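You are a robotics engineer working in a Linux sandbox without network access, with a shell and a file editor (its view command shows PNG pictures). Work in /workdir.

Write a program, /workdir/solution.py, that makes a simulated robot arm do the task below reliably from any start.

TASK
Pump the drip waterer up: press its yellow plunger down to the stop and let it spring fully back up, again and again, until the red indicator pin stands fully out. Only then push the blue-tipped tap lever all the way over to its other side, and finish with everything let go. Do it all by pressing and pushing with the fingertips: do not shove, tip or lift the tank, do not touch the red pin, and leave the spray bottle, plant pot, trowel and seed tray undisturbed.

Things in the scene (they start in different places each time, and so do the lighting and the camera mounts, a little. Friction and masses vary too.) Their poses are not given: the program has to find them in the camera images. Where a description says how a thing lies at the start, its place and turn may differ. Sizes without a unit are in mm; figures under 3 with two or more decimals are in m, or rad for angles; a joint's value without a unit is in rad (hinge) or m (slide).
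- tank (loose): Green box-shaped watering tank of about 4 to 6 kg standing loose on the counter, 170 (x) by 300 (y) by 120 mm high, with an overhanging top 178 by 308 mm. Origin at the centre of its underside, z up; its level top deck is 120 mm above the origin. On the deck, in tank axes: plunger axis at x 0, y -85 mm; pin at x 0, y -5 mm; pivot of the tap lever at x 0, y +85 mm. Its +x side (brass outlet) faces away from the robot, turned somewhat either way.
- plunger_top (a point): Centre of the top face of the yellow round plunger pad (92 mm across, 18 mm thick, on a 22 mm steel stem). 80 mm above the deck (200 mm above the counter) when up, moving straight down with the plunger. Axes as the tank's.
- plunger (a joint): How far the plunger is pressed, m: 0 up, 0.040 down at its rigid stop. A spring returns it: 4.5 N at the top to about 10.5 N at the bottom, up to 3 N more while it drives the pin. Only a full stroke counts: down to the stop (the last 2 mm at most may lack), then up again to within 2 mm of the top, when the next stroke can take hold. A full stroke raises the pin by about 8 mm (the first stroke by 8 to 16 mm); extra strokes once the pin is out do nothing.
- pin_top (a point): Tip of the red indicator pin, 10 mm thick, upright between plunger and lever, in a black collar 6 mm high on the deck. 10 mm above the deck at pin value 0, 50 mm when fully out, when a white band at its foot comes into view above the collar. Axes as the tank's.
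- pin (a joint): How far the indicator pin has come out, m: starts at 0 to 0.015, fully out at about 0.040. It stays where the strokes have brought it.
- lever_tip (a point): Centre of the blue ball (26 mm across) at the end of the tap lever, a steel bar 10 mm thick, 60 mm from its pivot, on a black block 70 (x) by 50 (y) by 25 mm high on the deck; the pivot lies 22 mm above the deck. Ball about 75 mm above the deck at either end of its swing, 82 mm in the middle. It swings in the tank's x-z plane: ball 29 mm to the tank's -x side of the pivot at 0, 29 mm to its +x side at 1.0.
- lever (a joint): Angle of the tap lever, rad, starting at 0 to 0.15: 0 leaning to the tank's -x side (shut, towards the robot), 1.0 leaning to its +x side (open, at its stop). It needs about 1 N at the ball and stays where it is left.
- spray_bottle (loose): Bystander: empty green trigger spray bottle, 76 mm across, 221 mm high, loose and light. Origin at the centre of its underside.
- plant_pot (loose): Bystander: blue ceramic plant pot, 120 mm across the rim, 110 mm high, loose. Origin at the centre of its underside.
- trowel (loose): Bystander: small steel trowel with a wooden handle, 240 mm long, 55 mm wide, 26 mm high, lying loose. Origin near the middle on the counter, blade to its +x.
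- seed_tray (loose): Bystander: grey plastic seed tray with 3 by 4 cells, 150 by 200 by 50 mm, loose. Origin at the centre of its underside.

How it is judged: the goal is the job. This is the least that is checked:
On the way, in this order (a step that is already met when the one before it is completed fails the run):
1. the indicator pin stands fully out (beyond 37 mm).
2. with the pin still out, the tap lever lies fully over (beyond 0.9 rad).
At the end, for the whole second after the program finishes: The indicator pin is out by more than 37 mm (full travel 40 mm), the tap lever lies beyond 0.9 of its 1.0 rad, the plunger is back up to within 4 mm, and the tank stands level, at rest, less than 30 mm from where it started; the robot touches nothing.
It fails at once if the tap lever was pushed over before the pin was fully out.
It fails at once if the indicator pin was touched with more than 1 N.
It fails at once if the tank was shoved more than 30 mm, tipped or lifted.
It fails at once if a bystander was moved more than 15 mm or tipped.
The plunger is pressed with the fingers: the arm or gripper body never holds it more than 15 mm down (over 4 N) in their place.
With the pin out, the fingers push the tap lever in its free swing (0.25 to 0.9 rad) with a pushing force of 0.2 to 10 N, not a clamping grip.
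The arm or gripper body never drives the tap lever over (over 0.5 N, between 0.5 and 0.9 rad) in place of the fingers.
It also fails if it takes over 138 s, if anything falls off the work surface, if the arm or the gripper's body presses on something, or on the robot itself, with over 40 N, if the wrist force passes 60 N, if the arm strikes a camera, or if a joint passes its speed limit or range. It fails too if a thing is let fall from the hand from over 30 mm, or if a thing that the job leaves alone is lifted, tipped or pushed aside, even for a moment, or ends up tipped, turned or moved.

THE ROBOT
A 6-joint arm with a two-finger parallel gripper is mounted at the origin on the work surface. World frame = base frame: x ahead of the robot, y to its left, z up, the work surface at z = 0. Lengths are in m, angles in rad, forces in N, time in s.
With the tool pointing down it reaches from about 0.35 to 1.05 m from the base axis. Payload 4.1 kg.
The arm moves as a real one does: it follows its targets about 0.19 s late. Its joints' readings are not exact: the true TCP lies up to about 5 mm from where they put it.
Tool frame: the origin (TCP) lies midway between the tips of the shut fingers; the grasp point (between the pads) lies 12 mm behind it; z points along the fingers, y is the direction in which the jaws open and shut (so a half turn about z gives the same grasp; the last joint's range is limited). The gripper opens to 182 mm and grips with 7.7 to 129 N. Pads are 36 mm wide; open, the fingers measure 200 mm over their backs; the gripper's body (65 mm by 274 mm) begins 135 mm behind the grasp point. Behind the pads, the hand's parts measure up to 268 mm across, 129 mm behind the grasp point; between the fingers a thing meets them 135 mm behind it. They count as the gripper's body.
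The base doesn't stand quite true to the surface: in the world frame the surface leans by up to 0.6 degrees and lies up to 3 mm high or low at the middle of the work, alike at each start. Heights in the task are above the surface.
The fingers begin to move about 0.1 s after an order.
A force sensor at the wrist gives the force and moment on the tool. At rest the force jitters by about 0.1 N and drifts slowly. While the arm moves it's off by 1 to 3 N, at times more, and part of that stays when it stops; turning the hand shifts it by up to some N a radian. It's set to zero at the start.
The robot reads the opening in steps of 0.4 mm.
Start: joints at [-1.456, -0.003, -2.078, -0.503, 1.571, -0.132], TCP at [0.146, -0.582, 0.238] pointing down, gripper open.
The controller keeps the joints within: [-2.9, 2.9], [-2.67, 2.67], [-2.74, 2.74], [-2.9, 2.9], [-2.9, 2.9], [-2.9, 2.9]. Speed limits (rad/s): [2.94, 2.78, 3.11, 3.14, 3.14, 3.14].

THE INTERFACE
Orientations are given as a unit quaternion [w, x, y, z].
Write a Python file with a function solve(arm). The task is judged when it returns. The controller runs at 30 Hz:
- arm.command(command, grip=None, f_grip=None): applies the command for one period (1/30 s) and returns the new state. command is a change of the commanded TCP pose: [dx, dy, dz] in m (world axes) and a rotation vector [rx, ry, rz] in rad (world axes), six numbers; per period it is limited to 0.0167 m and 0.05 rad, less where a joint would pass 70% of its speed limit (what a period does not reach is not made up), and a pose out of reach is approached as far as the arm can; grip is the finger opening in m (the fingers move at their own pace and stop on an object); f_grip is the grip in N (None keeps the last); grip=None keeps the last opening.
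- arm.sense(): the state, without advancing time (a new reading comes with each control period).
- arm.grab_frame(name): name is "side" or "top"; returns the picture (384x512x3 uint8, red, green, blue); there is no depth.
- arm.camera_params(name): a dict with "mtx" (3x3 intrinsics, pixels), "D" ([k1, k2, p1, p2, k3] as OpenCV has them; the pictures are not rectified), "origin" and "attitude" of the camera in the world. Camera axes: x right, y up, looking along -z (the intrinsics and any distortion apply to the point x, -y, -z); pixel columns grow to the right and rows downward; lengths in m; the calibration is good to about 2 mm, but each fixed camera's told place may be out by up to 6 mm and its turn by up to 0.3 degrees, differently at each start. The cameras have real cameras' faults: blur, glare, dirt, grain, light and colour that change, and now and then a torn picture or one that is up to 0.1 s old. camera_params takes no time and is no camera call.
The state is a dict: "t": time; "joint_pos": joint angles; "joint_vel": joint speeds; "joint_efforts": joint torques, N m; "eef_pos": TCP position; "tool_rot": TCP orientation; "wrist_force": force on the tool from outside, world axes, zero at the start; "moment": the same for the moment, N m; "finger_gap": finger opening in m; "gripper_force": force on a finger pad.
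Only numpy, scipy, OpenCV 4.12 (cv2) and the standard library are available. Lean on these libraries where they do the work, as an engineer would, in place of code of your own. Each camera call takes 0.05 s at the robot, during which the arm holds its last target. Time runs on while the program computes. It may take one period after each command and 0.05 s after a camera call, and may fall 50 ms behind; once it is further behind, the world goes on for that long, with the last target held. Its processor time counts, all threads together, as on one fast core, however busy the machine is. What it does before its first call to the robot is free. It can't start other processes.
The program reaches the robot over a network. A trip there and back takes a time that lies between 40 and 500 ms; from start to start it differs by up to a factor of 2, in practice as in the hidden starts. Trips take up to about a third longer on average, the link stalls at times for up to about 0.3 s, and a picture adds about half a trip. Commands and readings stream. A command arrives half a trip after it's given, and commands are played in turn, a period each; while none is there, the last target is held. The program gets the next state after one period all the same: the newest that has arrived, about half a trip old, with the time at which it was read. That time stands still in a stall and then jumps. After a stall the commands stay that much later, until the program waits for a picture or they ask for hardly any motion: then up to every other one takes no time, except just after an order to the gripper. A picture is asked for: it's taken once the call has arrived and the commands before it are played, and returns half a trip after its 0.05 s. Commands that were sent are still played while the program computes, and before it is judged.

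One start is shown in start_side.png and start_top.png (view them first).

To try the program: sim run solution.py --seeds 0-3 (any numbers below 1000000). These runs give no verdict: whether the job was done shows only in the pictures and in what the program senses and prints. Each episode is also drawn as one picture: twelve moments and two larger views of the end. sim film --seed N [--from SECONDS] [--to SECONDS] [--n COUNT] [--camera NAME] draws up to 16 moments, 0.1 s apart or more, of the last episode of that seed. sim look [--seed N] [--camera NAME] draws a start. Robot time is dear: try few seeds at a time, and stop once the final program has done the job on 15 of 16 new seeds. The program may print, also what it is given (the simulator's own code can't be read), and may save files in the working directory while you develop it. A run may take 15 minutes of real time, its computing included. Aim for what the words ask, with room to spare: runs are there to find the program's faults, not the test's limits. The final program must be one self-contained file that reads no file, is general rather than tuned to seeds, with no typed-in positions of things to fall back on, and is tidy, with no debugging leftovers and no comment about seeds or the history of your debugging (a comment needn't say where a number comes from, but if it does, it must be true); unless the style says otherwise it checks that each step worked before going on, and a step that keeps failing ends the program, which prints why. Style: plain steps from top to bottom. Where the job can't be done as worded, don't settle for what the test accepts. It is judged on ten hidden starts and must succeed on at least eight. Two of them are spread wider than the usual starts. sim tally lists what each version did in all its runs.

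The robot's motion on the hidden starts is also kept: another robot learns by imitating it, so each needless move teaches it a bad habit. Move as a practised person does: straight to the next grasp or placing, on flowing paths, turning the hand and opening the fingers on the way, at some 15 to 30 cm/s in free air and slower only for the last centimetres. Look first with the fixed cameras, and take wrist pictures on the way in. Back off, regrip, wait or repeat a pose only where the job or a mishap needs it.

View /workdir/start_side.png

View /workdir/start_top.png

```bash
cd /workdir; ls -la; sim --help; sim run --help; sim look --help; nproc; python3 -V
```

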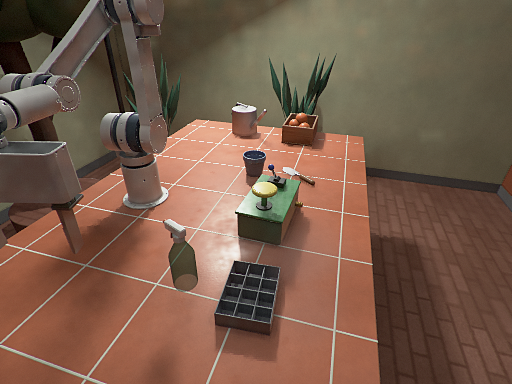

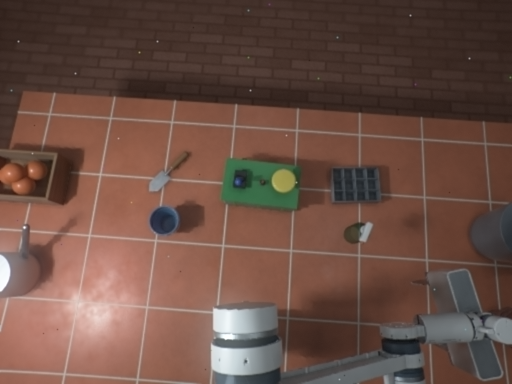

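```text
total 500
drwxr-xr-x  3 agent agent   4096 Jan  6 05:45 .
drwxr-xr-x 23 root  root    4096 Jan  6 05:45 ..
drwxr-xr-x  2 agent agent   4096 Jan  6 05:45 pics
-rw-r--r--  1 agent agent 300243 Jan  1  1970 start_side.png
-rw-r--r--  1 agent agent 194799 Jan  1  1970 start_top.png
usage: sim [-h] {run,look,film,tally} ...

positional arguments:
  {run,look,film,tally}

options:
  -h, --help            show this help message and exit
usage: sim run [-h] [--seeds SEEDS] [--film] program

positional arguments:
  program

options:
  -h, --help     show this help message and exit
  --seeds SEEDS
  --film
usage: sim look [-h] [--seed SEED] [--camera CAMERA]

options:
  -h, --help       show this help message and exit
  --seed SEED
  --camera CAMERA
4
Python 3.13.15
```

```bash
cd /workdir; mkdir -p data; cat > probe.py <<'E'
import numpy as np, cv2, pickle, time, os
def solve(arm):
    s=arm.sense(); print(s)
    d={'s':s}
    for n in ('top','side'):
        d[n+'_p']=arm.camera_params(n); print(d[n+'_p'])
        d[n]=[]
        for i in range(3):
            d[n].append(arm.grab_frame(n)); print(arm.sense()['t'])
    k=len(os.listdir('/workdir/data'))
    pickle.dump(d,open('/workdir/data/p%d_%d.pkl'%(k,int(abs(d['top_p']['origin'][0])*1e5)),'wb'))
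E
sim run probe.py --seeds 0-1; ls data pics; sim look --seed 2; sim film --help
```

```text
seed 0: ran (5.28 s)
  peaks (forces smoothed over 0.04 s; joint_speed as a share of its limit): {'wrist_N': 0.04, 'joint_speed': 0.0}
  printed:
    {'t': 0.0, 'joint_pos': array([-1.45650864, -0.00295201, -2.0783457 , -0.50316138,  1.57079817,
           -0.13151012]), 'joint_vel': array([ 4.07449186e-04, -3.49359911e-04, -8.40555165e-04, -5.00713920e-04,
           -7.86092079e-04,  5.47619155e-06]), 'joint_efforts': array([ 2.70085716e-01, -4.02524635e+01,  3.70873277e+01, -6.49880737e+00,
           -3.01490566e-03,  2.40462262e-02]), 'eef_pos': array([ 0.14596551, -0.5814911 ,  0.23776561]), 'tool_rot': array([-5.12697188e-04,  7.88457223e-01, -6.15089174e-01, -5.02649433e-04]), 'wrist_force': array([0., 0., 0.]), 'moment': array([-5.20219994e-05, -7.31966152e-04,  4.42773938e-04]), 'gripper_force': 0.0, 'finger_gap': 0.182138}
    {'mtx': array([[340.576,   0.   , 255.5  ],
           [  0.   , 340.576, 191.5  ],
           [  0.   ,   0.   ,   1.   ]]), 'D': array([-0.05,  0.06,  0.  ,  0.  ,  0.  ]), 'origin': array([0.25995449, 0.0170991 , 1.43917996]), 'attitude': array([-0.69542554, -0.07063788,  0.07525401,  0.71114727])}
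    0.4833
    1.1917
    1.7833
    {'mtx': array([[293.384,   0.   , 256.524],
           [  0.   , 293.432, 185.292],
           [  0.   ,   0.   ,   1.   ]]), 'D': array([-3.283e-02,  3.659e-02, -2.300e-04,  3.000e-05, -1.260e-02]), 'origin': array([ 0.80780846, -0.93381415,  0.71297993]), 'attitude': array([0.85921097, 0.49168153, 0.06909688, 0.12341556])}
    2.4667
    3.075
    3.7167
seed 1: ran (4.83 s)
  peaks (forces smoothed over 0.04 s; joint_speed as a share of its limit): {'wrist_N': 0.04, 'joint_speed': 0.0}
  printed:
    {'t': 0.0, 'joint_pos': array([-1.45650397, -0.00294772, -2.07835222, -0.50316603,  1.57079949,
           -0.13149775]), 'joint_vel': array([-1.57184330e-04,  4.86673389e-05, -7.20128569e-04, -1.94873487e-04,
            7.85106748e-04,  7.17914023e-04]), 'joint_efforts': array([  0.28311888, -40.33127492,  37.11707392,  -6.48988188,
             0.0633992 ,   0.05597391]), 'eef_pos': array([ 0.14596839, -0.58148813,  0.23776022]), 'tool_rot': array([-5.15348720e-04,  7.88454856e-01, -6.15092205e-01, -5.04338511e-04]), 'wrist_force': array([0., 0., 0.]), 'moment': array([0.0084839 , 0.00565561, 0.00319683]), 'gripper_force': 0.0, 'finger_gap': 0.182138}
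    {'mtx': array([[340.576,   0.   , 255.5  ],
           [  0.   , 340.576, 191.5  ],
           [  0.   ,   0.   ,   1.   ]]), 'D': array([-0.05,  0.06,  0.  ,  0.  ,  0.  ]), 'origin': array([0.24166845, 0.02749079, 1.46091811]), 'attitude': array([-0.68973235, -0.07421555,  0.07567597,  0.71626426])}
    0.4
    1.0333
    1.625
    {'mtx': array([[293.384,   0.   , 256.524],
           [  0.   , 293.432, 185.292],
           [  0.   ,   0.   ,   1.   ]]), 'D': array([-3.283e-02,  3.659e-02, -2.300e-04,  3.000e-05, -1.260e-02]), 'origin': array([ 0.80709421, -0.91904835,  0.72838418]), 'attitude': array([0.86495029, 0.48384589, 0.07812904, 0.1079352 ])}
    2.2167
    2.7583
    3.325
2 run
data:
p0_25995.pkl
p1_24166.pkl

pics:
picture: /workdir/pics/look_1.png
usage: sim film [-h] [--seed SEED] [--from START] [--to STOP] [--n N]
                [--camera CAMERA]

options:
  -h, --help       show this help message and exit
  --seed SEED
  --from START
  --to STOP
  --n N
  --camera CAMERA
```

```bash
cd /workdir; cat > probe.py <<'E'
import numpy as np, cv2, pickle, time, os
def solve(arm):
    s=arm.sense()
    d={'s':s}
    for n in ('top','side'):
        d[n+'_p']=arm.camera_params(n)
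        d[n]=[arm.grab_frame(n)]
    k=len(os.listdir('/workdir/data'))
    pickle.dump(d,open('/workdir/data/p%d_%d.pkl'%(k,int(abs(d['top_p']['origin'][0])*1e5)),'wb'))
    print(k,d['top_p']['origin'],arm.sense()['t'])
E
sim run probe.py --seeds 2-15 | grep -v peaks; ls data pics
```

View /workdir/pics/look_1.png

```text
seed 2: ran (3.09 s)
  printed:
    2 [0.25296929 0.04400843 1.467636  ] 1.4917
seed 3: ran (2.32 s)
  printed:
    4 [0.267044   0.02800143 1.4663553 ] 0.875
seed 4: ran (2.45 s)
  printed:
    3 [0.2442221  0.01517046 1.46205363] 0.9833
seed 5: ran (2.46 s)
  printed:
    5 [0.25338641 0.03866984 1.45054509] 1.0
seed 6: ran (2.53 s)
  printed:
    6 [0.28027247 0.0127333  1.45291411] 0.95
seed 7: ran (3.23 s)
  printed:
    7 [0.2406775  0.01852646 1.4437385 ] 1.65
seed 8: ran (3.38 s)
  printed:
    9 [0.27296597 0.03592132 1.45708216] 1.8167
seed 9: ran (2.53 s)
  printed:
    8 [0.25294336 0.02713931 1.46490362] 1.0667
seed 10: ran (2.99 s)
  printed:
    10 [0.27947826 0.02001152 1.46926609] 1.4417
seed 11: ran (2.68 s)
  printed:
    12 [0.24956857 0.01972964 1.47083031] 1.1667
seed 12: ran (2.65 s)
  printed:
    13 [0.26099451 0.03619887 1.45241545] 1.0667
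seed 13: ran (2.41 s)
  printed:
    11 [0.27764185 0.02465136 1.46638786] 0.95
seed 14: ran (2.28 s)
  printed:
    14 [0.27369581 0.0273635  1.45758418] 0.7833
seed 15: ran (2.73 s)
  printed:
    15 [0.24999909 0.03178416 1.46548582] 1.1667
14 run
data:
p0_25995.pkl
p10_27947.pkl
p11_27764.pkl
p12_24956.pkl
p13_26099.pkl
p14_27369.pkl
p15_24999.pkl
p1_24166.pkl
p2_25296.pkl
p3_24422.pkl
p4_26704.pkl
p5_25338.pkl
p6_28027.pkl
p7_24067.pkl
p8_25294.pkl
p9_27296.pkl

pics:
look_1.png
```

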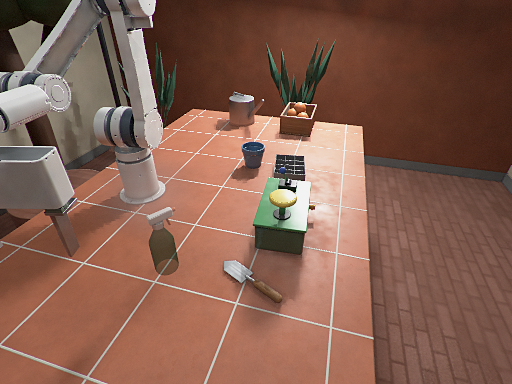

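```bash
cd /workdir; cat > mont.py <<'E'
import pickle,glob,cv2,numpy as np
fs=sorted(glob.glob('data/p*.pkl'),key=lambda f:int(f[6:].split('_')[0]))
D=[pickle.load(open(f,'rb')) for f in fs]
for n,c in (('top',(slice(80,300),slice(110,430))),('side',(slice(120,340),slice(110,430)))):
    ims=[cv2.resize(d[n][0][c],None,fx=1.5,fy=1.5,interpolation=cv2.INTER_CUBIC) for d in D]
    cv2.imwrite('m_%s.png'%n,np.vstack([np.hstack(ims[i:i+4]) for i in range(0,16,4)])[...,::-1])
E
python3 mont.py
```

View /workdir/m_top.png

View /workdir/m_side.png

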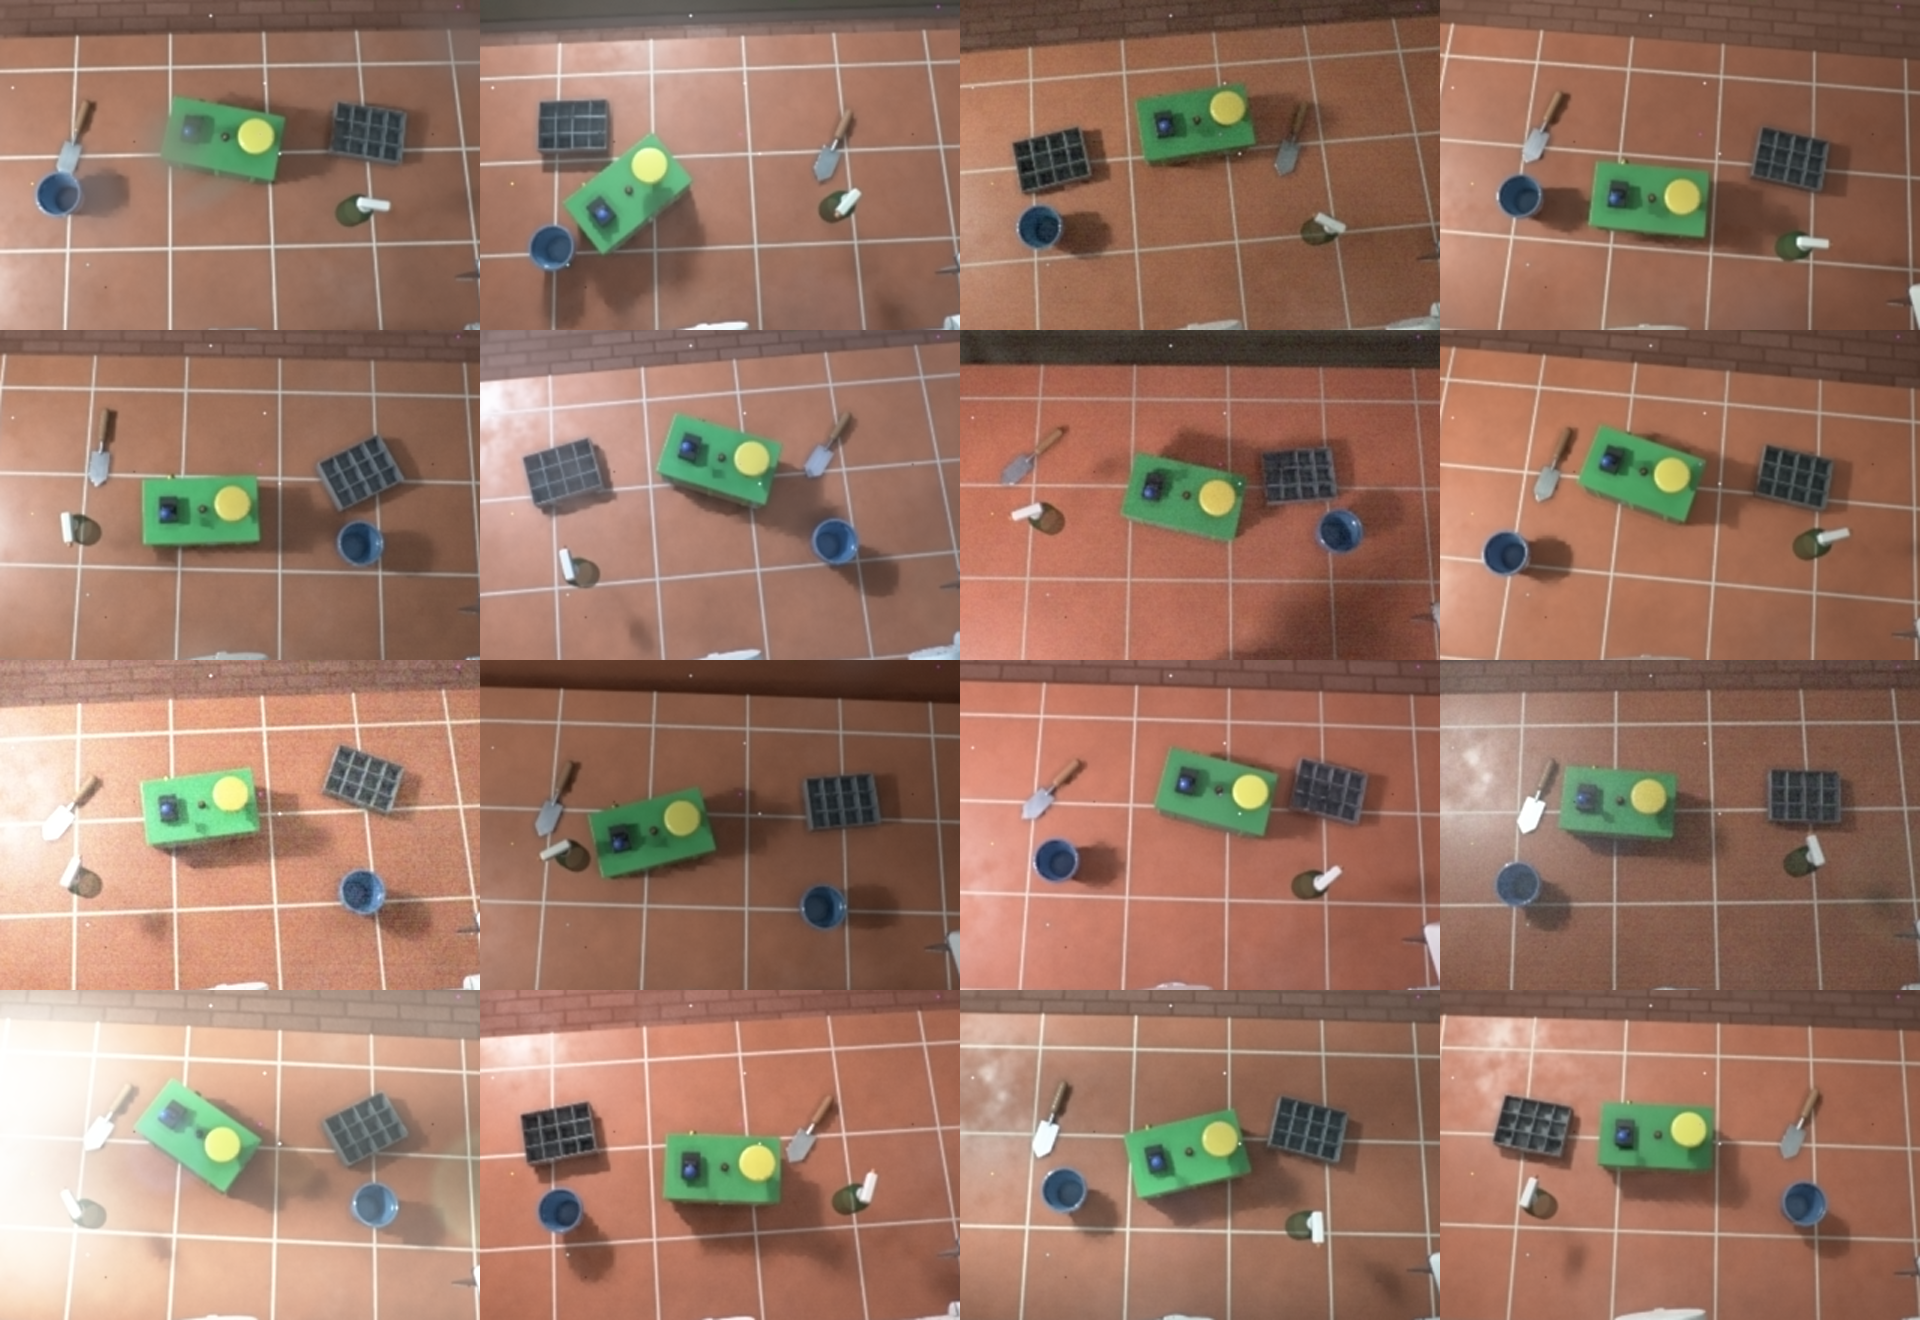

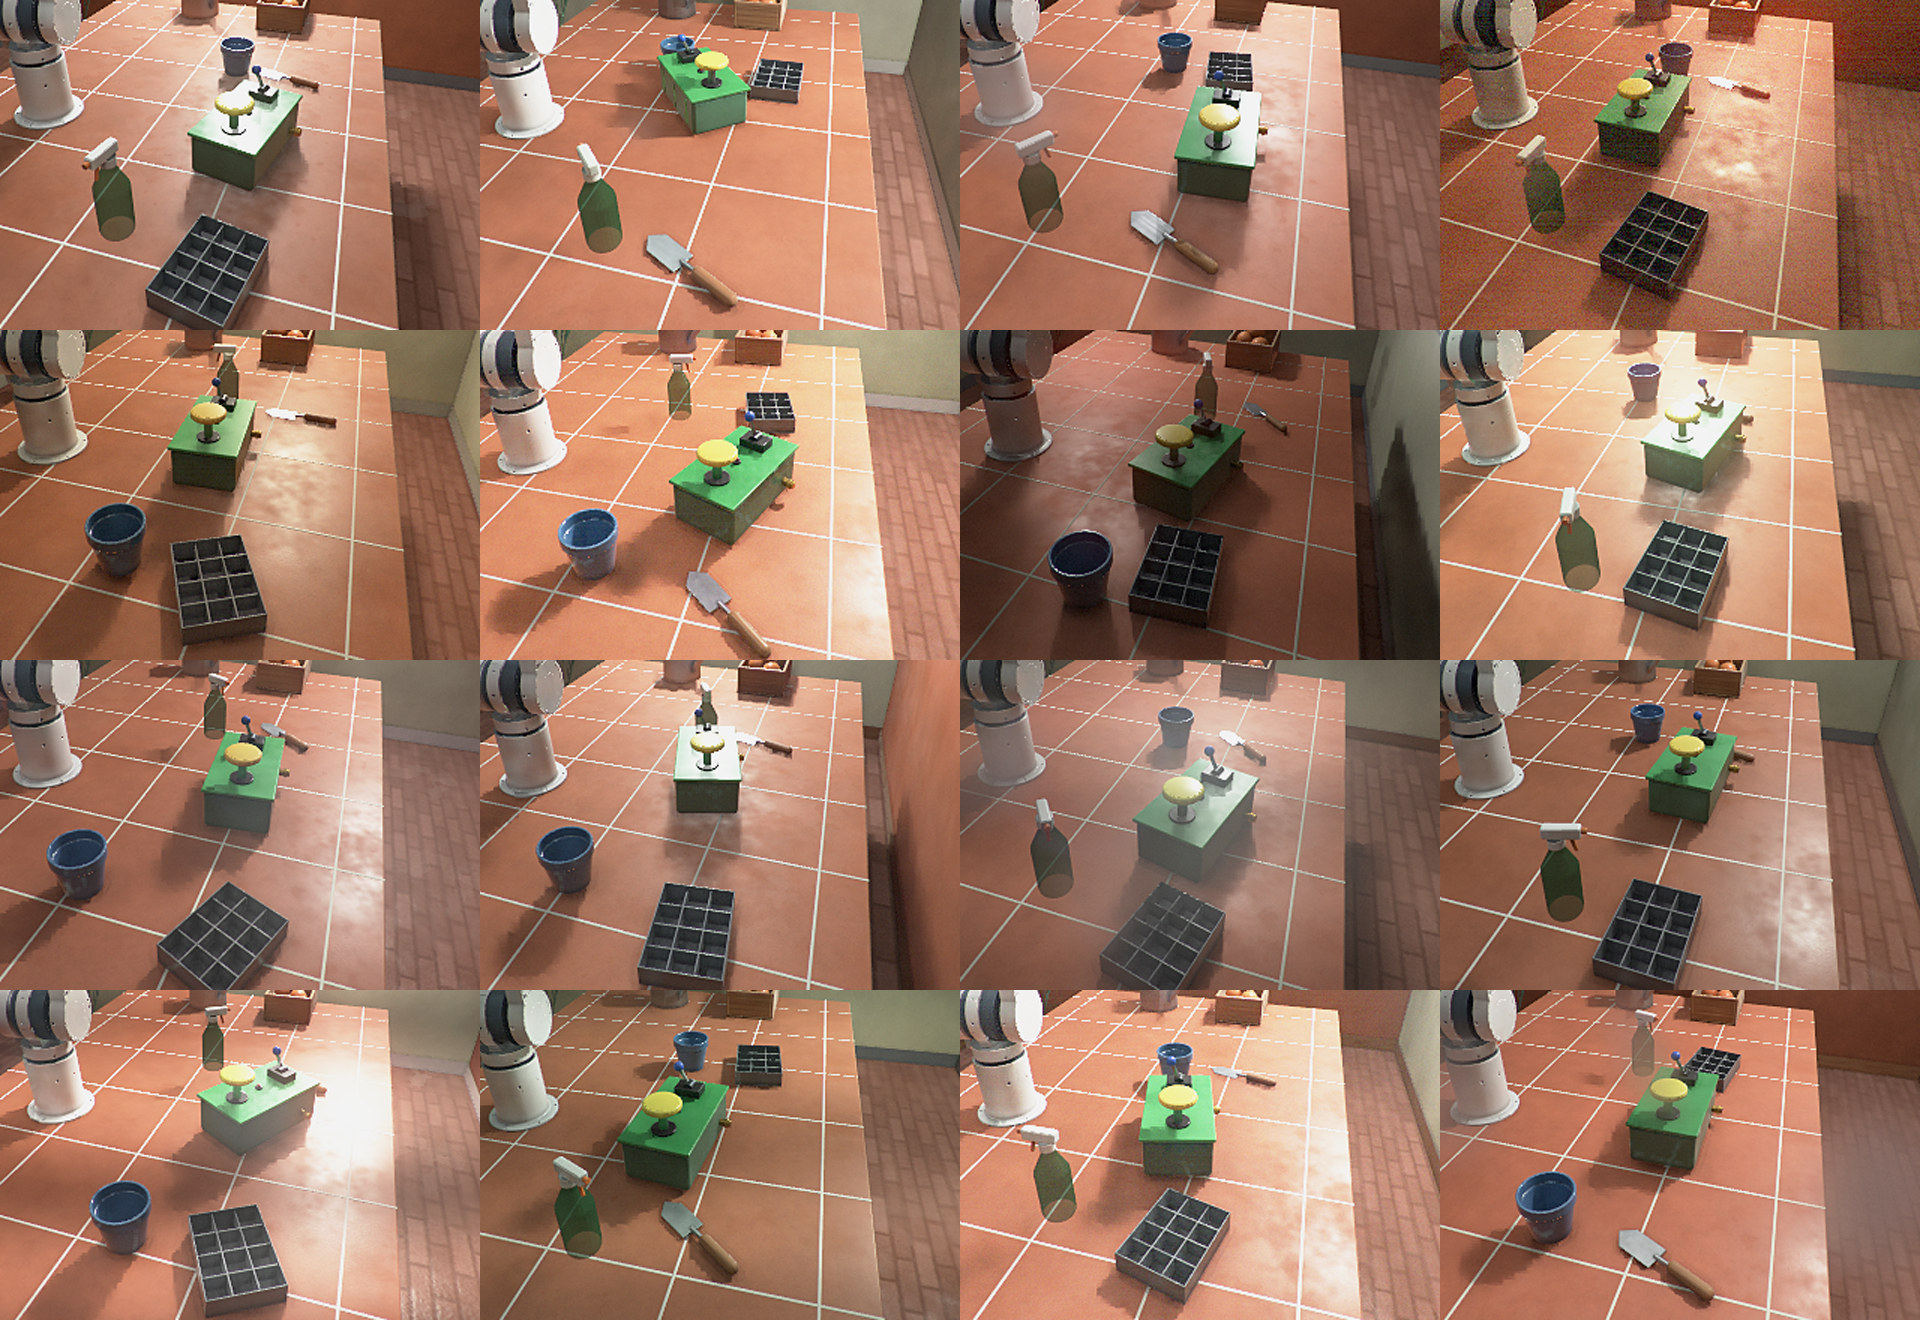

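```bash
cd /workdir; cat > vis.py <<'E'
import cv2, numpy as np
from scipy.optimize import least_squares
from scipy.spatial.transform import Rotation
DECK_Z=0.120
class Camera:
    def __init__(s,p):
        s.mtx,s.dist,s.origin=np.array(p['mtx'],float),np.array(p['D'],float),np.array(p['origin'],float)
        s.rot=Rotation.from_quat(np.roll(p['attitude'],-1)).as_matrix()@np.diag([1.,-1,-1])
    def project(s,pts):
        loc=(np.atleast_2d(pts)-s.origin)@s.rot
        return cv2.projectPoints(loc,np.zeros(3),np.zeros(3),s.mtx,s.dist)[0][:,0]
    def lift(s,px,z):
        n=cv2.undistortPoints(np.array(px,float).reshape(-1,1,2),s.mtx,s.dist)[:,0]
        r=np.c_[n,np.ones(len(n))]@s.rot.T
        return s.origin+r*((z-s.origin[2])/r[:,2:])
E
cat > t1.py <<'E'
import pickle,glob,cv2,numpy as np
from vis import *
fs=sorted(glob.glob('data/p*.pkl'),key=lambda f:int(f[6:].split('_')[0]))
D=[pickle.load(open(f,'rb')) for f in fs]
for n,c in (('top',(slice(110,260),slice(150,330))),('side',(slice(130,280),slice(200,380)))):
  rows=[]
  for d in D:
    lab=cv2.cvtColor(cv2.GaussianBlur(d[n][0],(0,0),0.8),cv2.COLOR_RGB2LAB)[c].astype(float)
    a=np.clip(128+(lab[...,1]-128)*3,0,255);b=np.clip(128+(lab[...,2]-128)*2,0,255)
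    rows.append(np.hstack([a,b]).astype(np.uint8))
  cv2.imwrite('m_%s.png'%n,cv2.resize(np.vstack([np.hstack(rows[i:i+4]) for i in range(0,16,4)]),None,fx=1.4,fy=1.4))
E
python3 t1.py
```

View /workdir/m_top.png

View /workdir/m_side.png

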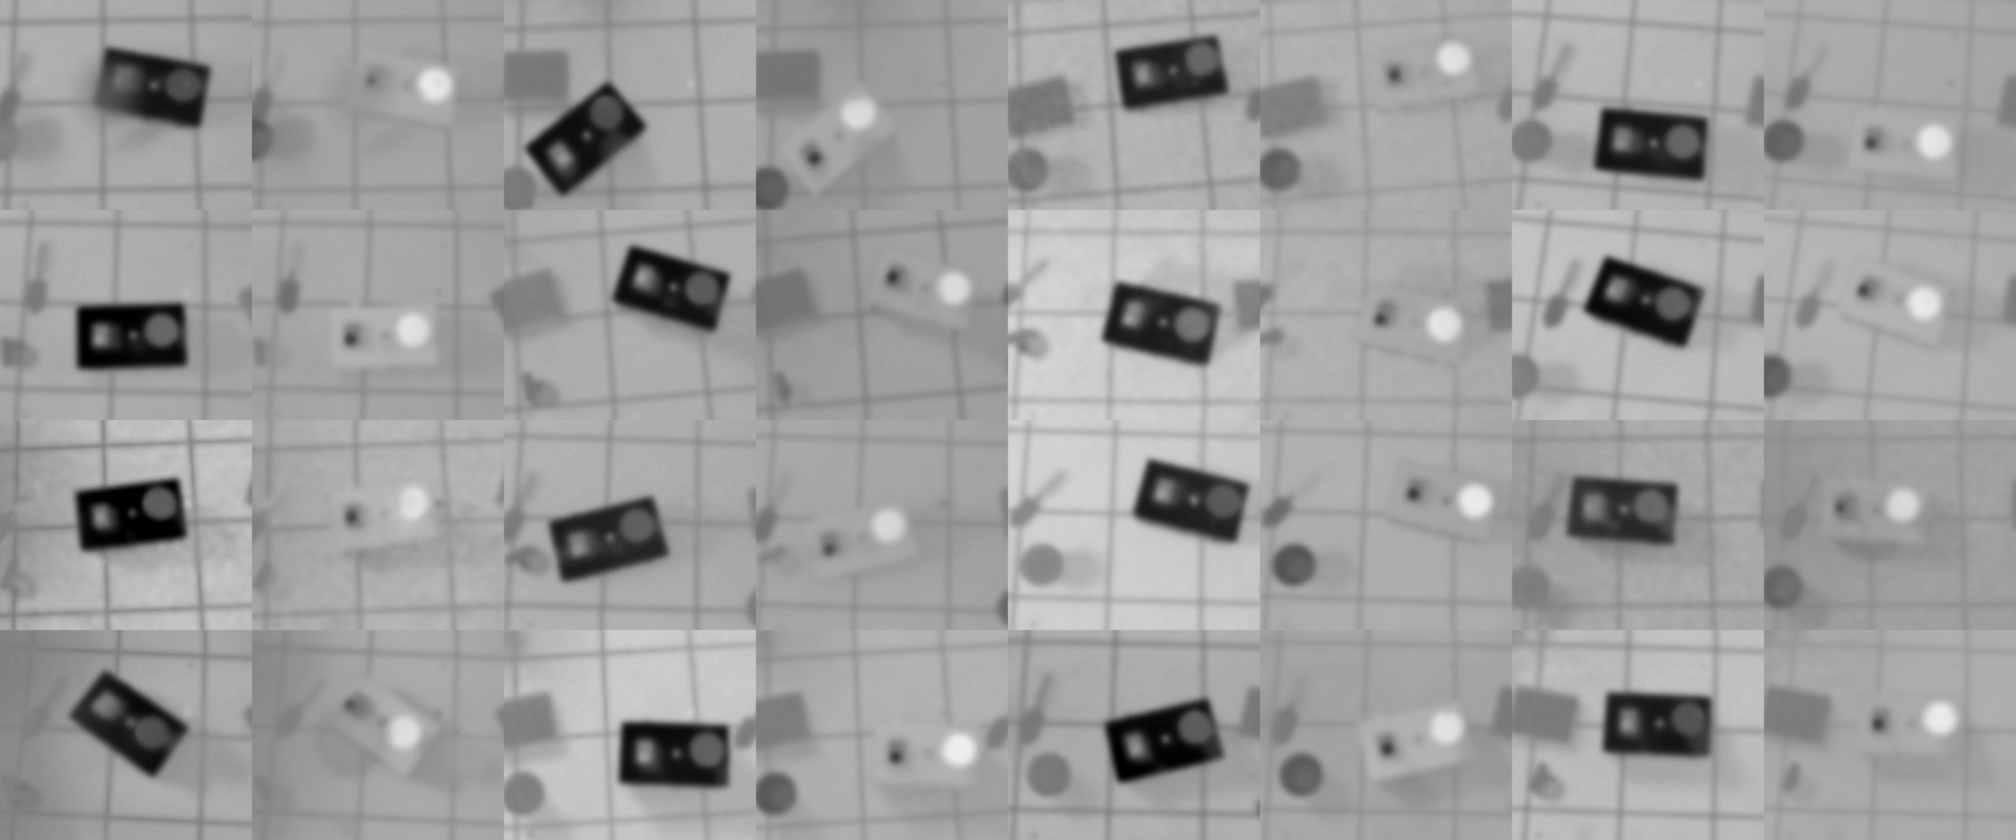

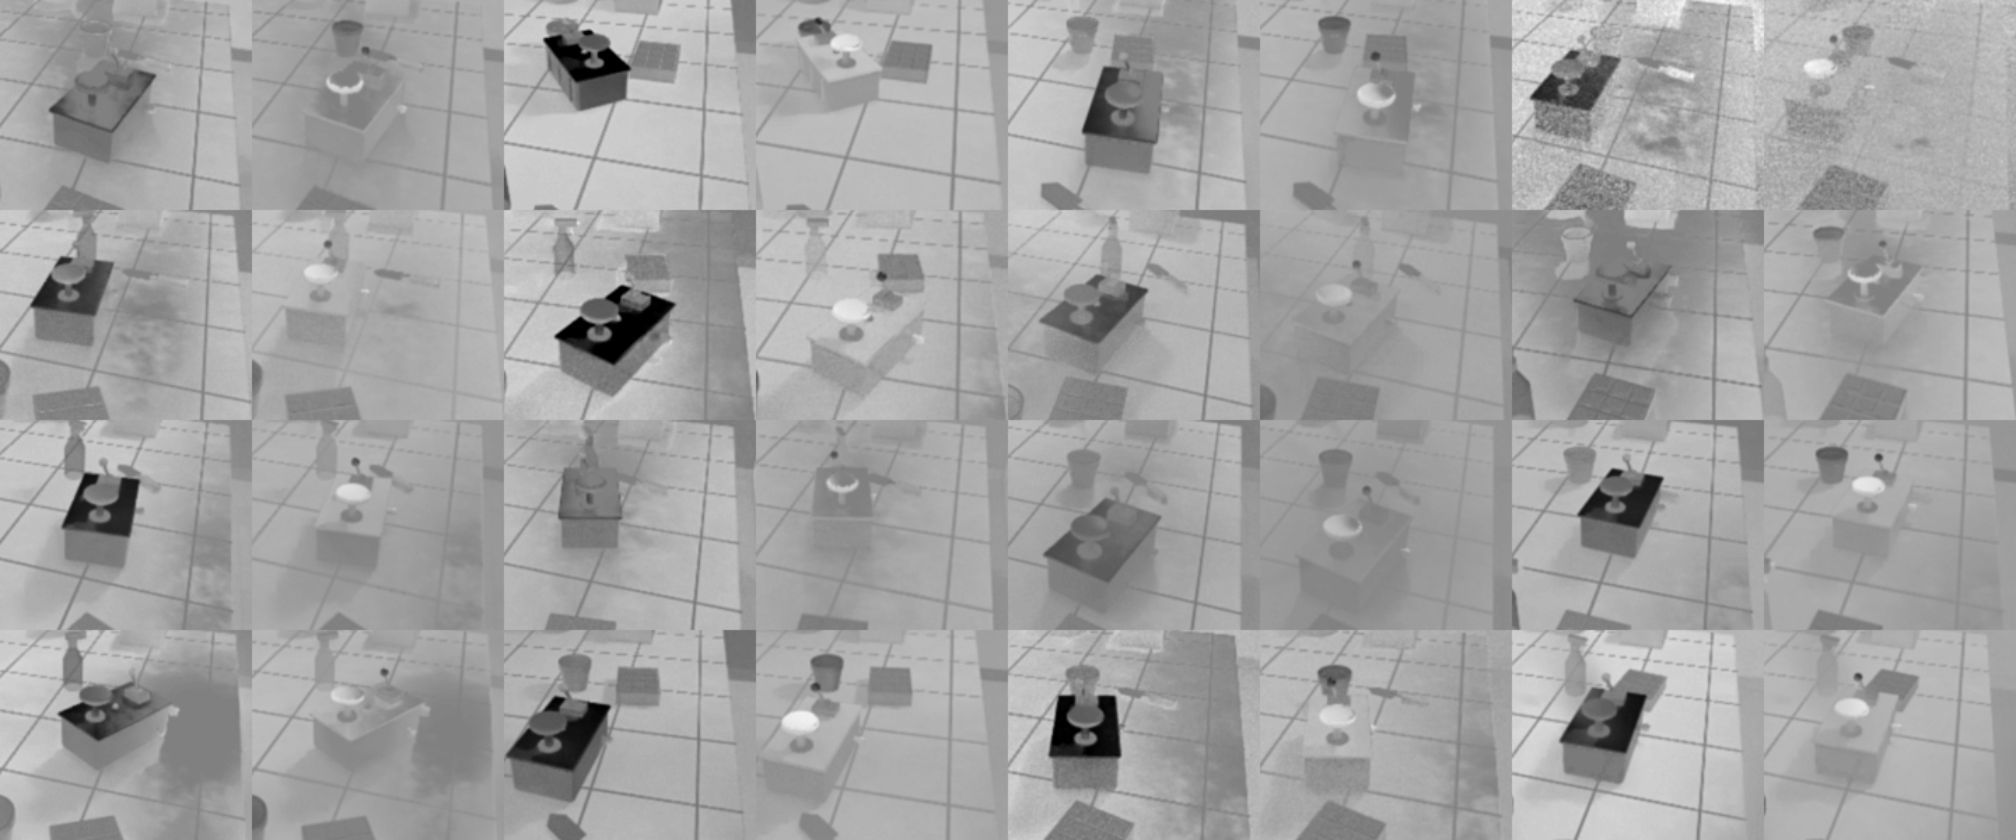

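```bash
cd /workdir; cat >> vis.py <<'E'

def lab(picture, blur=0.8):
    out=cv2.cvtColor(picture,cv2.COLOR_RGB2LAB).astype(np.float32)-128
    return cv2.GaussianBlur(out,(0,0),blur)
def spot(score, near, radius):
    """Centre and contrast of the strongest peak of score within radius pixels of near."""
    rows,cols=np.indices(score.shape)
    window=np.hypot(cols-near[0],rows-near[1])<radius
    base,peak=np.median(score[window]),score[window].max()
    _,labels=cv2.connectedComponents((window&(score>(base+peak)/2)).astype(np.uint8))
    blob=labels==labels[window][score[window].argmax()]
    w=score[blob]-(base+peak)/2
    return np.array([np.average(cols[blob],weights=w),np.average(rows[blob],weights=w)]),peak-base,blob.sum()
def find(cam,pic):
    L=lab(pic)
    green=(L[...,1]<-6).astype(np.uint8)
    res=[]
    for c in cv2.findContours(green,cv2.RETR_EXTERNAL,cv2.CHAIN_APPROX_NONE)[0]:
        if cv2.contourArea(c)<500: continue
        pts=cam.lift(c[:,0],DECK_Z)[:,:2]
        ctr,size,ang=cv2.minAreaRect((pts*1000).astype(np.float32))
        if size[0]>size[1]: size=size[::-1]; ang+=90
        ang=(ang+90)%180-90
        res.append((np.array(ctr)/1000,size,np.radians(ang),pts))
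    return L,res
E
cat > t2.py <<'E'
import pickle,glob,cv2,numpy as np
from vis import *
np.set_printoptions(precision=1,suppress=True,linewidth=200)
fs=sorted(glob.glob('data/p*.pkl'),key=lambda f:int(f[6:].split('_')[0]))
for f in fs:
    d=pickle.load(open(f,'rb')); top=Camera(d['top_p']); side=Camera(d['side_p'])
    L,res=find(top,d['top'][0])
    for c,size,yaw,pts in res:
        R=Rotation.from_euler('z',yaw).as_matrix(); o=np.r_[c,0]
        p,k,n=spot(L[...,2],top.project(o+R@[0,-.085,.195])[0],22)
        pad=top.lift(p,.193)[0]
        p,k2,n2=spot(-L[...,2],top.project(o+R@[-.025,.085,.197])[0],9)
        ball=top.lift(p,.197)[0]
        S=lab(d['side'][0])
        p,k3,n3=spot(-S[...,2],side.project(ball)[0],8)
        e=p-side.project(ball)[0]
        print(f[5:8],c*1e3,np.array(size),'%.1f'%np.degrees(yaw),'pad',((pad-o)@R)[:2]*1e3,int(k),n,'ball',((ball-o)@R)[:2]*1e3,int(k2),n2,'side mm',e*np.linalg.norm(ball-side.origin)/293*1e3,int(k3),n3)
E
python3 t2.py
```

```text
p0_ [614.8  -7.9] [196.7 316.1] -11.7 pad [  3.1 -80.8] 30 397 ball [-15.7  88.1] 15 38 side mm [-4.7 -1.5] 33 23
p1_ [471.4 212.1] [195.3 317.9] 37.6 pad [ -1.9 -83.1] 25 379 ball [-20.9  81.7] 31 43 side mm [1.8 9.3] 51 48
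p2_ [662.1 -50.5] [189.6 314.8] 4.1 pad [  4.4 -81.1] 28 351 ball [-17.7  87.5] 28 46 side mm [-1.1 -2.8] 32 31
p3_ [451.3  44.8] [187.7 315.4] -2.0 pad [  3.9 -79.9] 28 394 ball [-20.   85.5] 29 42 side mm [-4.1 -0.2] 39 24
p4_ [-7.1 10.4] [102.5 167.6] 44.1 pad [ -28.7 -139.9] 13 191 ball [-39.5  80. ] 0 97 side mm [ 27.7 -16.1] 8 17
p4_ [482.1  78.6] [191.8 315.7] 2.7 pad [  4.5 -80.3] 24 379 ball [-17.7  85.7] 34 44 side mm [3.8 1.8] 38 21
p4_ [1246.1  222.4] [ 301.4 1933.9] 1.4 pad [ 54.5 -74.3] 0 21 ball [16.9 83. ] 0 4 side mm [ 5.3 27.5] 1 5
p5_ [628.3 -57.3] [191.2 313.8] -22.4 pad [  5.1 -82. ] 28 367 ball [-15.9  86.6] 31 41 side mm [-1.1 -5.5] 51 28
p6_ [545.2 -10. ] [184.4 309.6] -12.2 pad [ -0.  -80.3] 30 399 ball [-24.6  85.8] 29 37 side mm [ 7.3 -2.8] 30 24
p7_ [599.   82.6] [190.6 312.8] -13.8 pad [  0.4 -80. ] 28 379 ball [-19.8  84.9] 31 41 side mm [-2.6 -4.8] 26 17
p8_ [606.7  61. ] [193.2 316. ] 4.8 pad [  1.7 -89. ] 20 349 ball [-15.2  85.2] 31 45 side mm [-12.8  -4. ] 48 25
p9_ [518.  119.5] [188.  313.9] 15.9 pad [  3.9 -79.9] 23 395 ball [-21.6  87.1] 24 41 side mm [-1.1  0.5] 36 19
p10 [617.9 -94.7] [186.9 308.2] -13.4 pad [  2.2 -82.4] 34 403 ball [-22.4  86.6] 33 43 side mm [-3.  -7.5] 27 27
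p11 [608.4 131.4] [188.3 312.3] -5.4 pad [  6.1 -84.8] 27 376 ball [-15.8  84.9] 20 36 side mm [-13.  -4.] 57 22
p12 [-101.4 -378.5] [130.  485.7] 2.9 pad [-20.7 -47.1] 9 296 ball [-6.5 90.5] 1 74 side mm [15.4  0.8] 2 81
p12 [-78.1 -50.9] [ 80.2 112.3] 13.4 pad [  22.4 -123.7] 9 502 ball [-35.  101.5] 3 68 side mm [20.1 15. ] 7 34
p12 [593.8  88.2] [191.6 316.7] -32.2 pad [  2.1 -84.6] 24 367 ball [-22.4  83.3] 19 39 side mm [11.1 -4.3] 51 22
p13 [499.7 -50. ] [182.7 310.2] -6.3 pad [  3.2 -84.7] 29 403 ball [-24.3  85. ] 33 41 side mm [-4.6 -1.1] 36 25
p14 [24.4  7.6] [ 88.2 134.8] 79.1 pad [   9.9 -127.3] 15 599 ball [-17.2  66.1] 2 47 side mm [  4.  -29.2] 7 9
p14 [  82.7 -733.5] [ 80.4 219.2] 6.3 pad [  65.5 -109.6] 15 107 ball [ 1.2 99.1] 0 4 side mm [  4.  -16.5] 20 14
p14 [527.2 -10.2] [191.7 319.5] 14.6 pad [  1.9 -83.8] 24 359 ball [-17.   84.4] 35 48 side mm [-1.9  2.6] 25 16
p14 [1279.7  329.2] [ 195.8 1133.5] 2.1 pad [-69.1 -57.2] 0 61 ball [-50.2  78.7] 0 48 side mm [-19.6  -0.8] 1 7
p15 [579.5  42. ] [185.3 312.9] 0.6 pad [  2.2 -83.8] 30 381 ball [-19.1  85.1] 32 43 side mm [0.5 0.5] 59 22
```

```bash
cd /workdir; mkdir -p log; cat vis.py > exp.py; cat >> exp.py <<'E'
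import pickle
def solve(arm):
    top=Camera(arm.camera_params('top'))
    pic=arm.grab_frame('top')
    L,res=find(top,pic)
    c,size,yaw,_=min(res,key=lambda r:abs(r[1][0]-188)+abs(r[1][1]-315))
    R=Rotation.from_euler('z',yaw).as_matrix(); o=np.r_[c,0]
    pad=top.lift(spot(L[...,2],top.project(o+R@[0,-.085,.195])[0],22)[0],.193)[0]
    o=pad-R@[0,-.085,.193]
    s=arm.sense(); pos=s['eef_pos'].copy(); rot=Rotation.from_quat(np.roll(s['tool_rot'],-1))
    want=Rotation.from_matrix(np.c_[-R[:,1],-R[:,0],[0,0,-1]])
    log=[];pics=[]
    def go(p,T,turn=np.zeros(3),tag='',grip=None,smooth=True,until=None):
        nonlocal pos
        n=int(T*30); u=np.linspace(0,1,n+1); 
        if smooth:u=u*u*(3-2*u)
        d=p-pos
        for du in np.diff(u):
            s=arm.command(np.r_[d*du,turn*du],grip=grip); pos=pos+d*du
            log.append((tag,pos.copy(),s))
            if until and until(s): return True
    W=lambda *p:o+R@np.array(p)
    go(pos+[0,0,.06],.6,grip=0)
    go(W(0,-.085,.29),3,(want*rot.inv()).as_rotvec())
    go(W(0,-.085,.215),.8); go(pos,1.,tag='zero')
    f0=arm.sense()['wrist_force']
    go(W(0,-.085,.17),1.5,tag='s0',smooth=False)
    go(W(0,-.085,.145),6,tag='s0',smooth=False,until=lambda s:s['wrist_force'][2]-f0[2]>18)
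    zb=pos[2]
    go(pos,1,tag='s0')
    pics.append(arm.grab_frame('side'))
    for k in range(1,7):
        go(W(0,-.085,zb+.05),.7,tag='u%d'%k);go(pos,.2,tag='u%d'%k)
        go(W(0,-.085,zb),1.,tag='s%d'%k);go(pos,.4,tag='s%d'%k)
        pics.append(arm.grab_frame('side'))
    go(W(0,-.085,.23),.8);go(W(-.075,.085,.23),1.2);go(W(-.075,.085,zb+.025),.6);go(pos,1,tag='lz')
    pics.append(arm.grab_frame('side'));pics.append(arm.grab_frame('top'))
    f0=arm.sense()['wrist_force']
    go(W(-.005,.085,zb+.025),2.3,tag='l',smooth=False)
    go(W(.03,.085,zb+.025),7,tag='l',smooth=False,until=lambda s:-(s['wrist_force']-f0)@R[:,0]>5)
    go(pos,1,tag='l')
    pics.append(arm.grab_frame('side'))
    go(W(-.02,.085,.26),1,tag='e')
    pics.append(arm.grab_frame('side'))
    pickle.dump(dict(log=log,pics=pics,o=o,R=R,side=arm.camera_params('side')),open('/workdir/log/e%d.pkl'%int(top.origin[0]*1e5),'wb'))
E
sim run exp.py --seeds 0,2; ls log pics
```

```text
seed 0: ran (45.66 s)
  peaks (forces smoothed over 0.04 s; joint_speed as a share of its limit): {'wrist_N': 49.79, 'joint_speed': 0.28}
seed 2: ran (47.54 s, 0.05 s of it while the program computed)
  peaks (forces smoothed over 0.04 s; joint_speed as a share of its limit): {'wrist_N': 51.0, 'joint_speed': 0.23}
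seed 0 drawn, picture: /workdir/pics/film_18_0.png
seed 2 drawn, picture: /workdir/pics/film_18_2.png
2 run
log:
e25296.pkl
e25995.pkl

pics:
film_18_0.png
film_18_2.png
look_1.png
```

```bash
cd /workdir; python3 -c "import matplotlib; print(matplotlib.__version__)"; cat > pl.py <<'E'
import pickle,glob,numpy as np,cv2
import matplotlib; matplotlib.use('Agg'); import matplotlib.pyplot as plt
fs=sorted(glob.glob('log/e*.pkl'))
fig,ax=plt.subplots(4,len(fs),figsize=(20,16));rows=[]
for j,f in enumerate(fs):
    d=pickle.load(open(f,'rb'));L=d['log'];R=d['R'];o=d['o']
    tag=np.array([l[0] for l in L]);c=(np.array([l[1] for l in L])-o)@R*1e3;t=np.array([l[2]['t'] for l in L])
    p=(np.array([l[2]['eef_pos'] for l in L])-o)@R*1e3;F=np.array([l[2]['wrist_force'] for l in L])@R
    ax[0,j].plot(t,F);ax[0,j].plot(t,(p[:,2]-200)/2,'k',t,(c[:,2]-200)/2,'k:');ax[0,j].grid()
    for k in range(7):
        m=tag=='s%d'%k;ax[1,j].plot(p[m,2],F[m,2],'.-',label=str(k))
        m=tag=='u%d'%k;ax[2,j].plot(p[m,2],F[m,2],'.-',label=str(k))
    ax[1,j].legend();ax[1,j].set_ylim(-3,20);ax[1,j].grid();ax[2,j].grid()
    m=tag=='l';ax[3,j].plot(p[m,0],F[m],'.-');ax[3,j].grid();ax[3,j].set_ylim(-10,5)
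    rows.append(np.hstack([cv2.resize(x[130:250,235:315],None,fx=3,fy=3,interpolation=cv2.INTER_CUBIC) for x in d['pics'][:8]]))
    print('z cmd min',c[:,2].min(),'meas',p[:,2].min(),'lever',c[m,0].max(),p[m,0].max(),F[m].min(0))
plt.tight_layout();plt.savefig('pl.png',dpi=90);cv2.imwrite('m.png',np.vstack(rows)[...,::-1])
E
python3 pl.py
```

View /workdir/pics/film_18_0.png

View /workdir/pl.png

View /workdir/m.png

```text
Traceback (most recent call last):
  File "<string>", line 1, in <module>
    import matplotlib; print(matplotlib.__version__)
    ^^^^^^^^^^^^^^^^^
ModuleNotFoundError: No module named 'matplotlib'
Traceback (most recent call last):
  File "/workdir/pl.py", line 2, in <module>
    import matplotlib; matplotlib.use('Agg'); import matplotlib.pyplot as plt
    ^^^^^^^^^^^^^^^^^
ModuleNotFoundError: No module named 'matplotlib'
```

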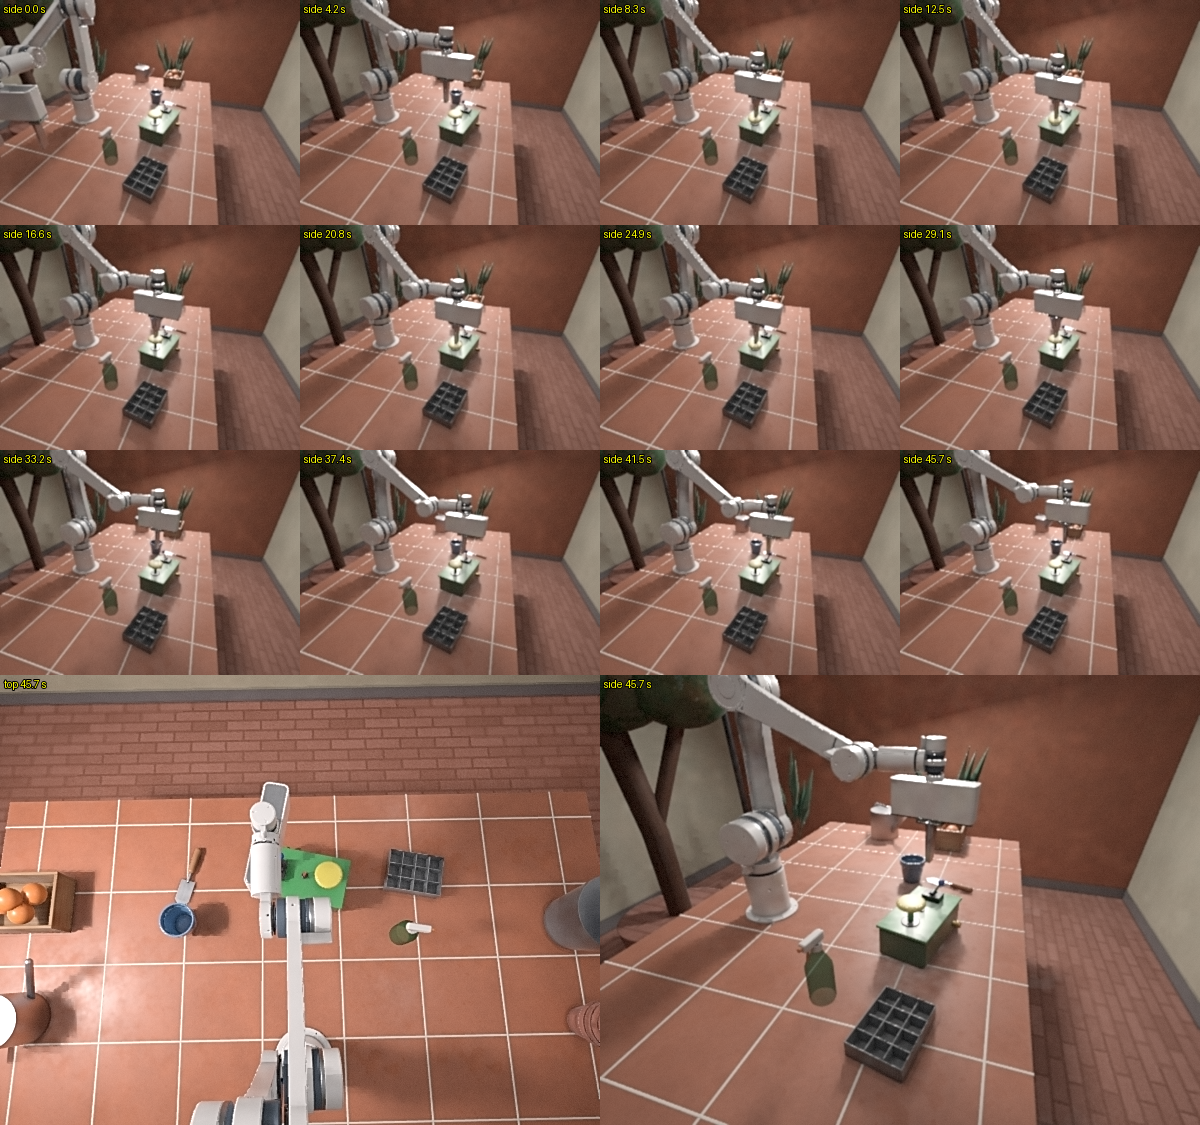

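```text
The path /workdir/pl.png does not exist. Please provide a valid path.
```

```text
The path /workdir/m.png does not exist. Please provide a valid path.
```

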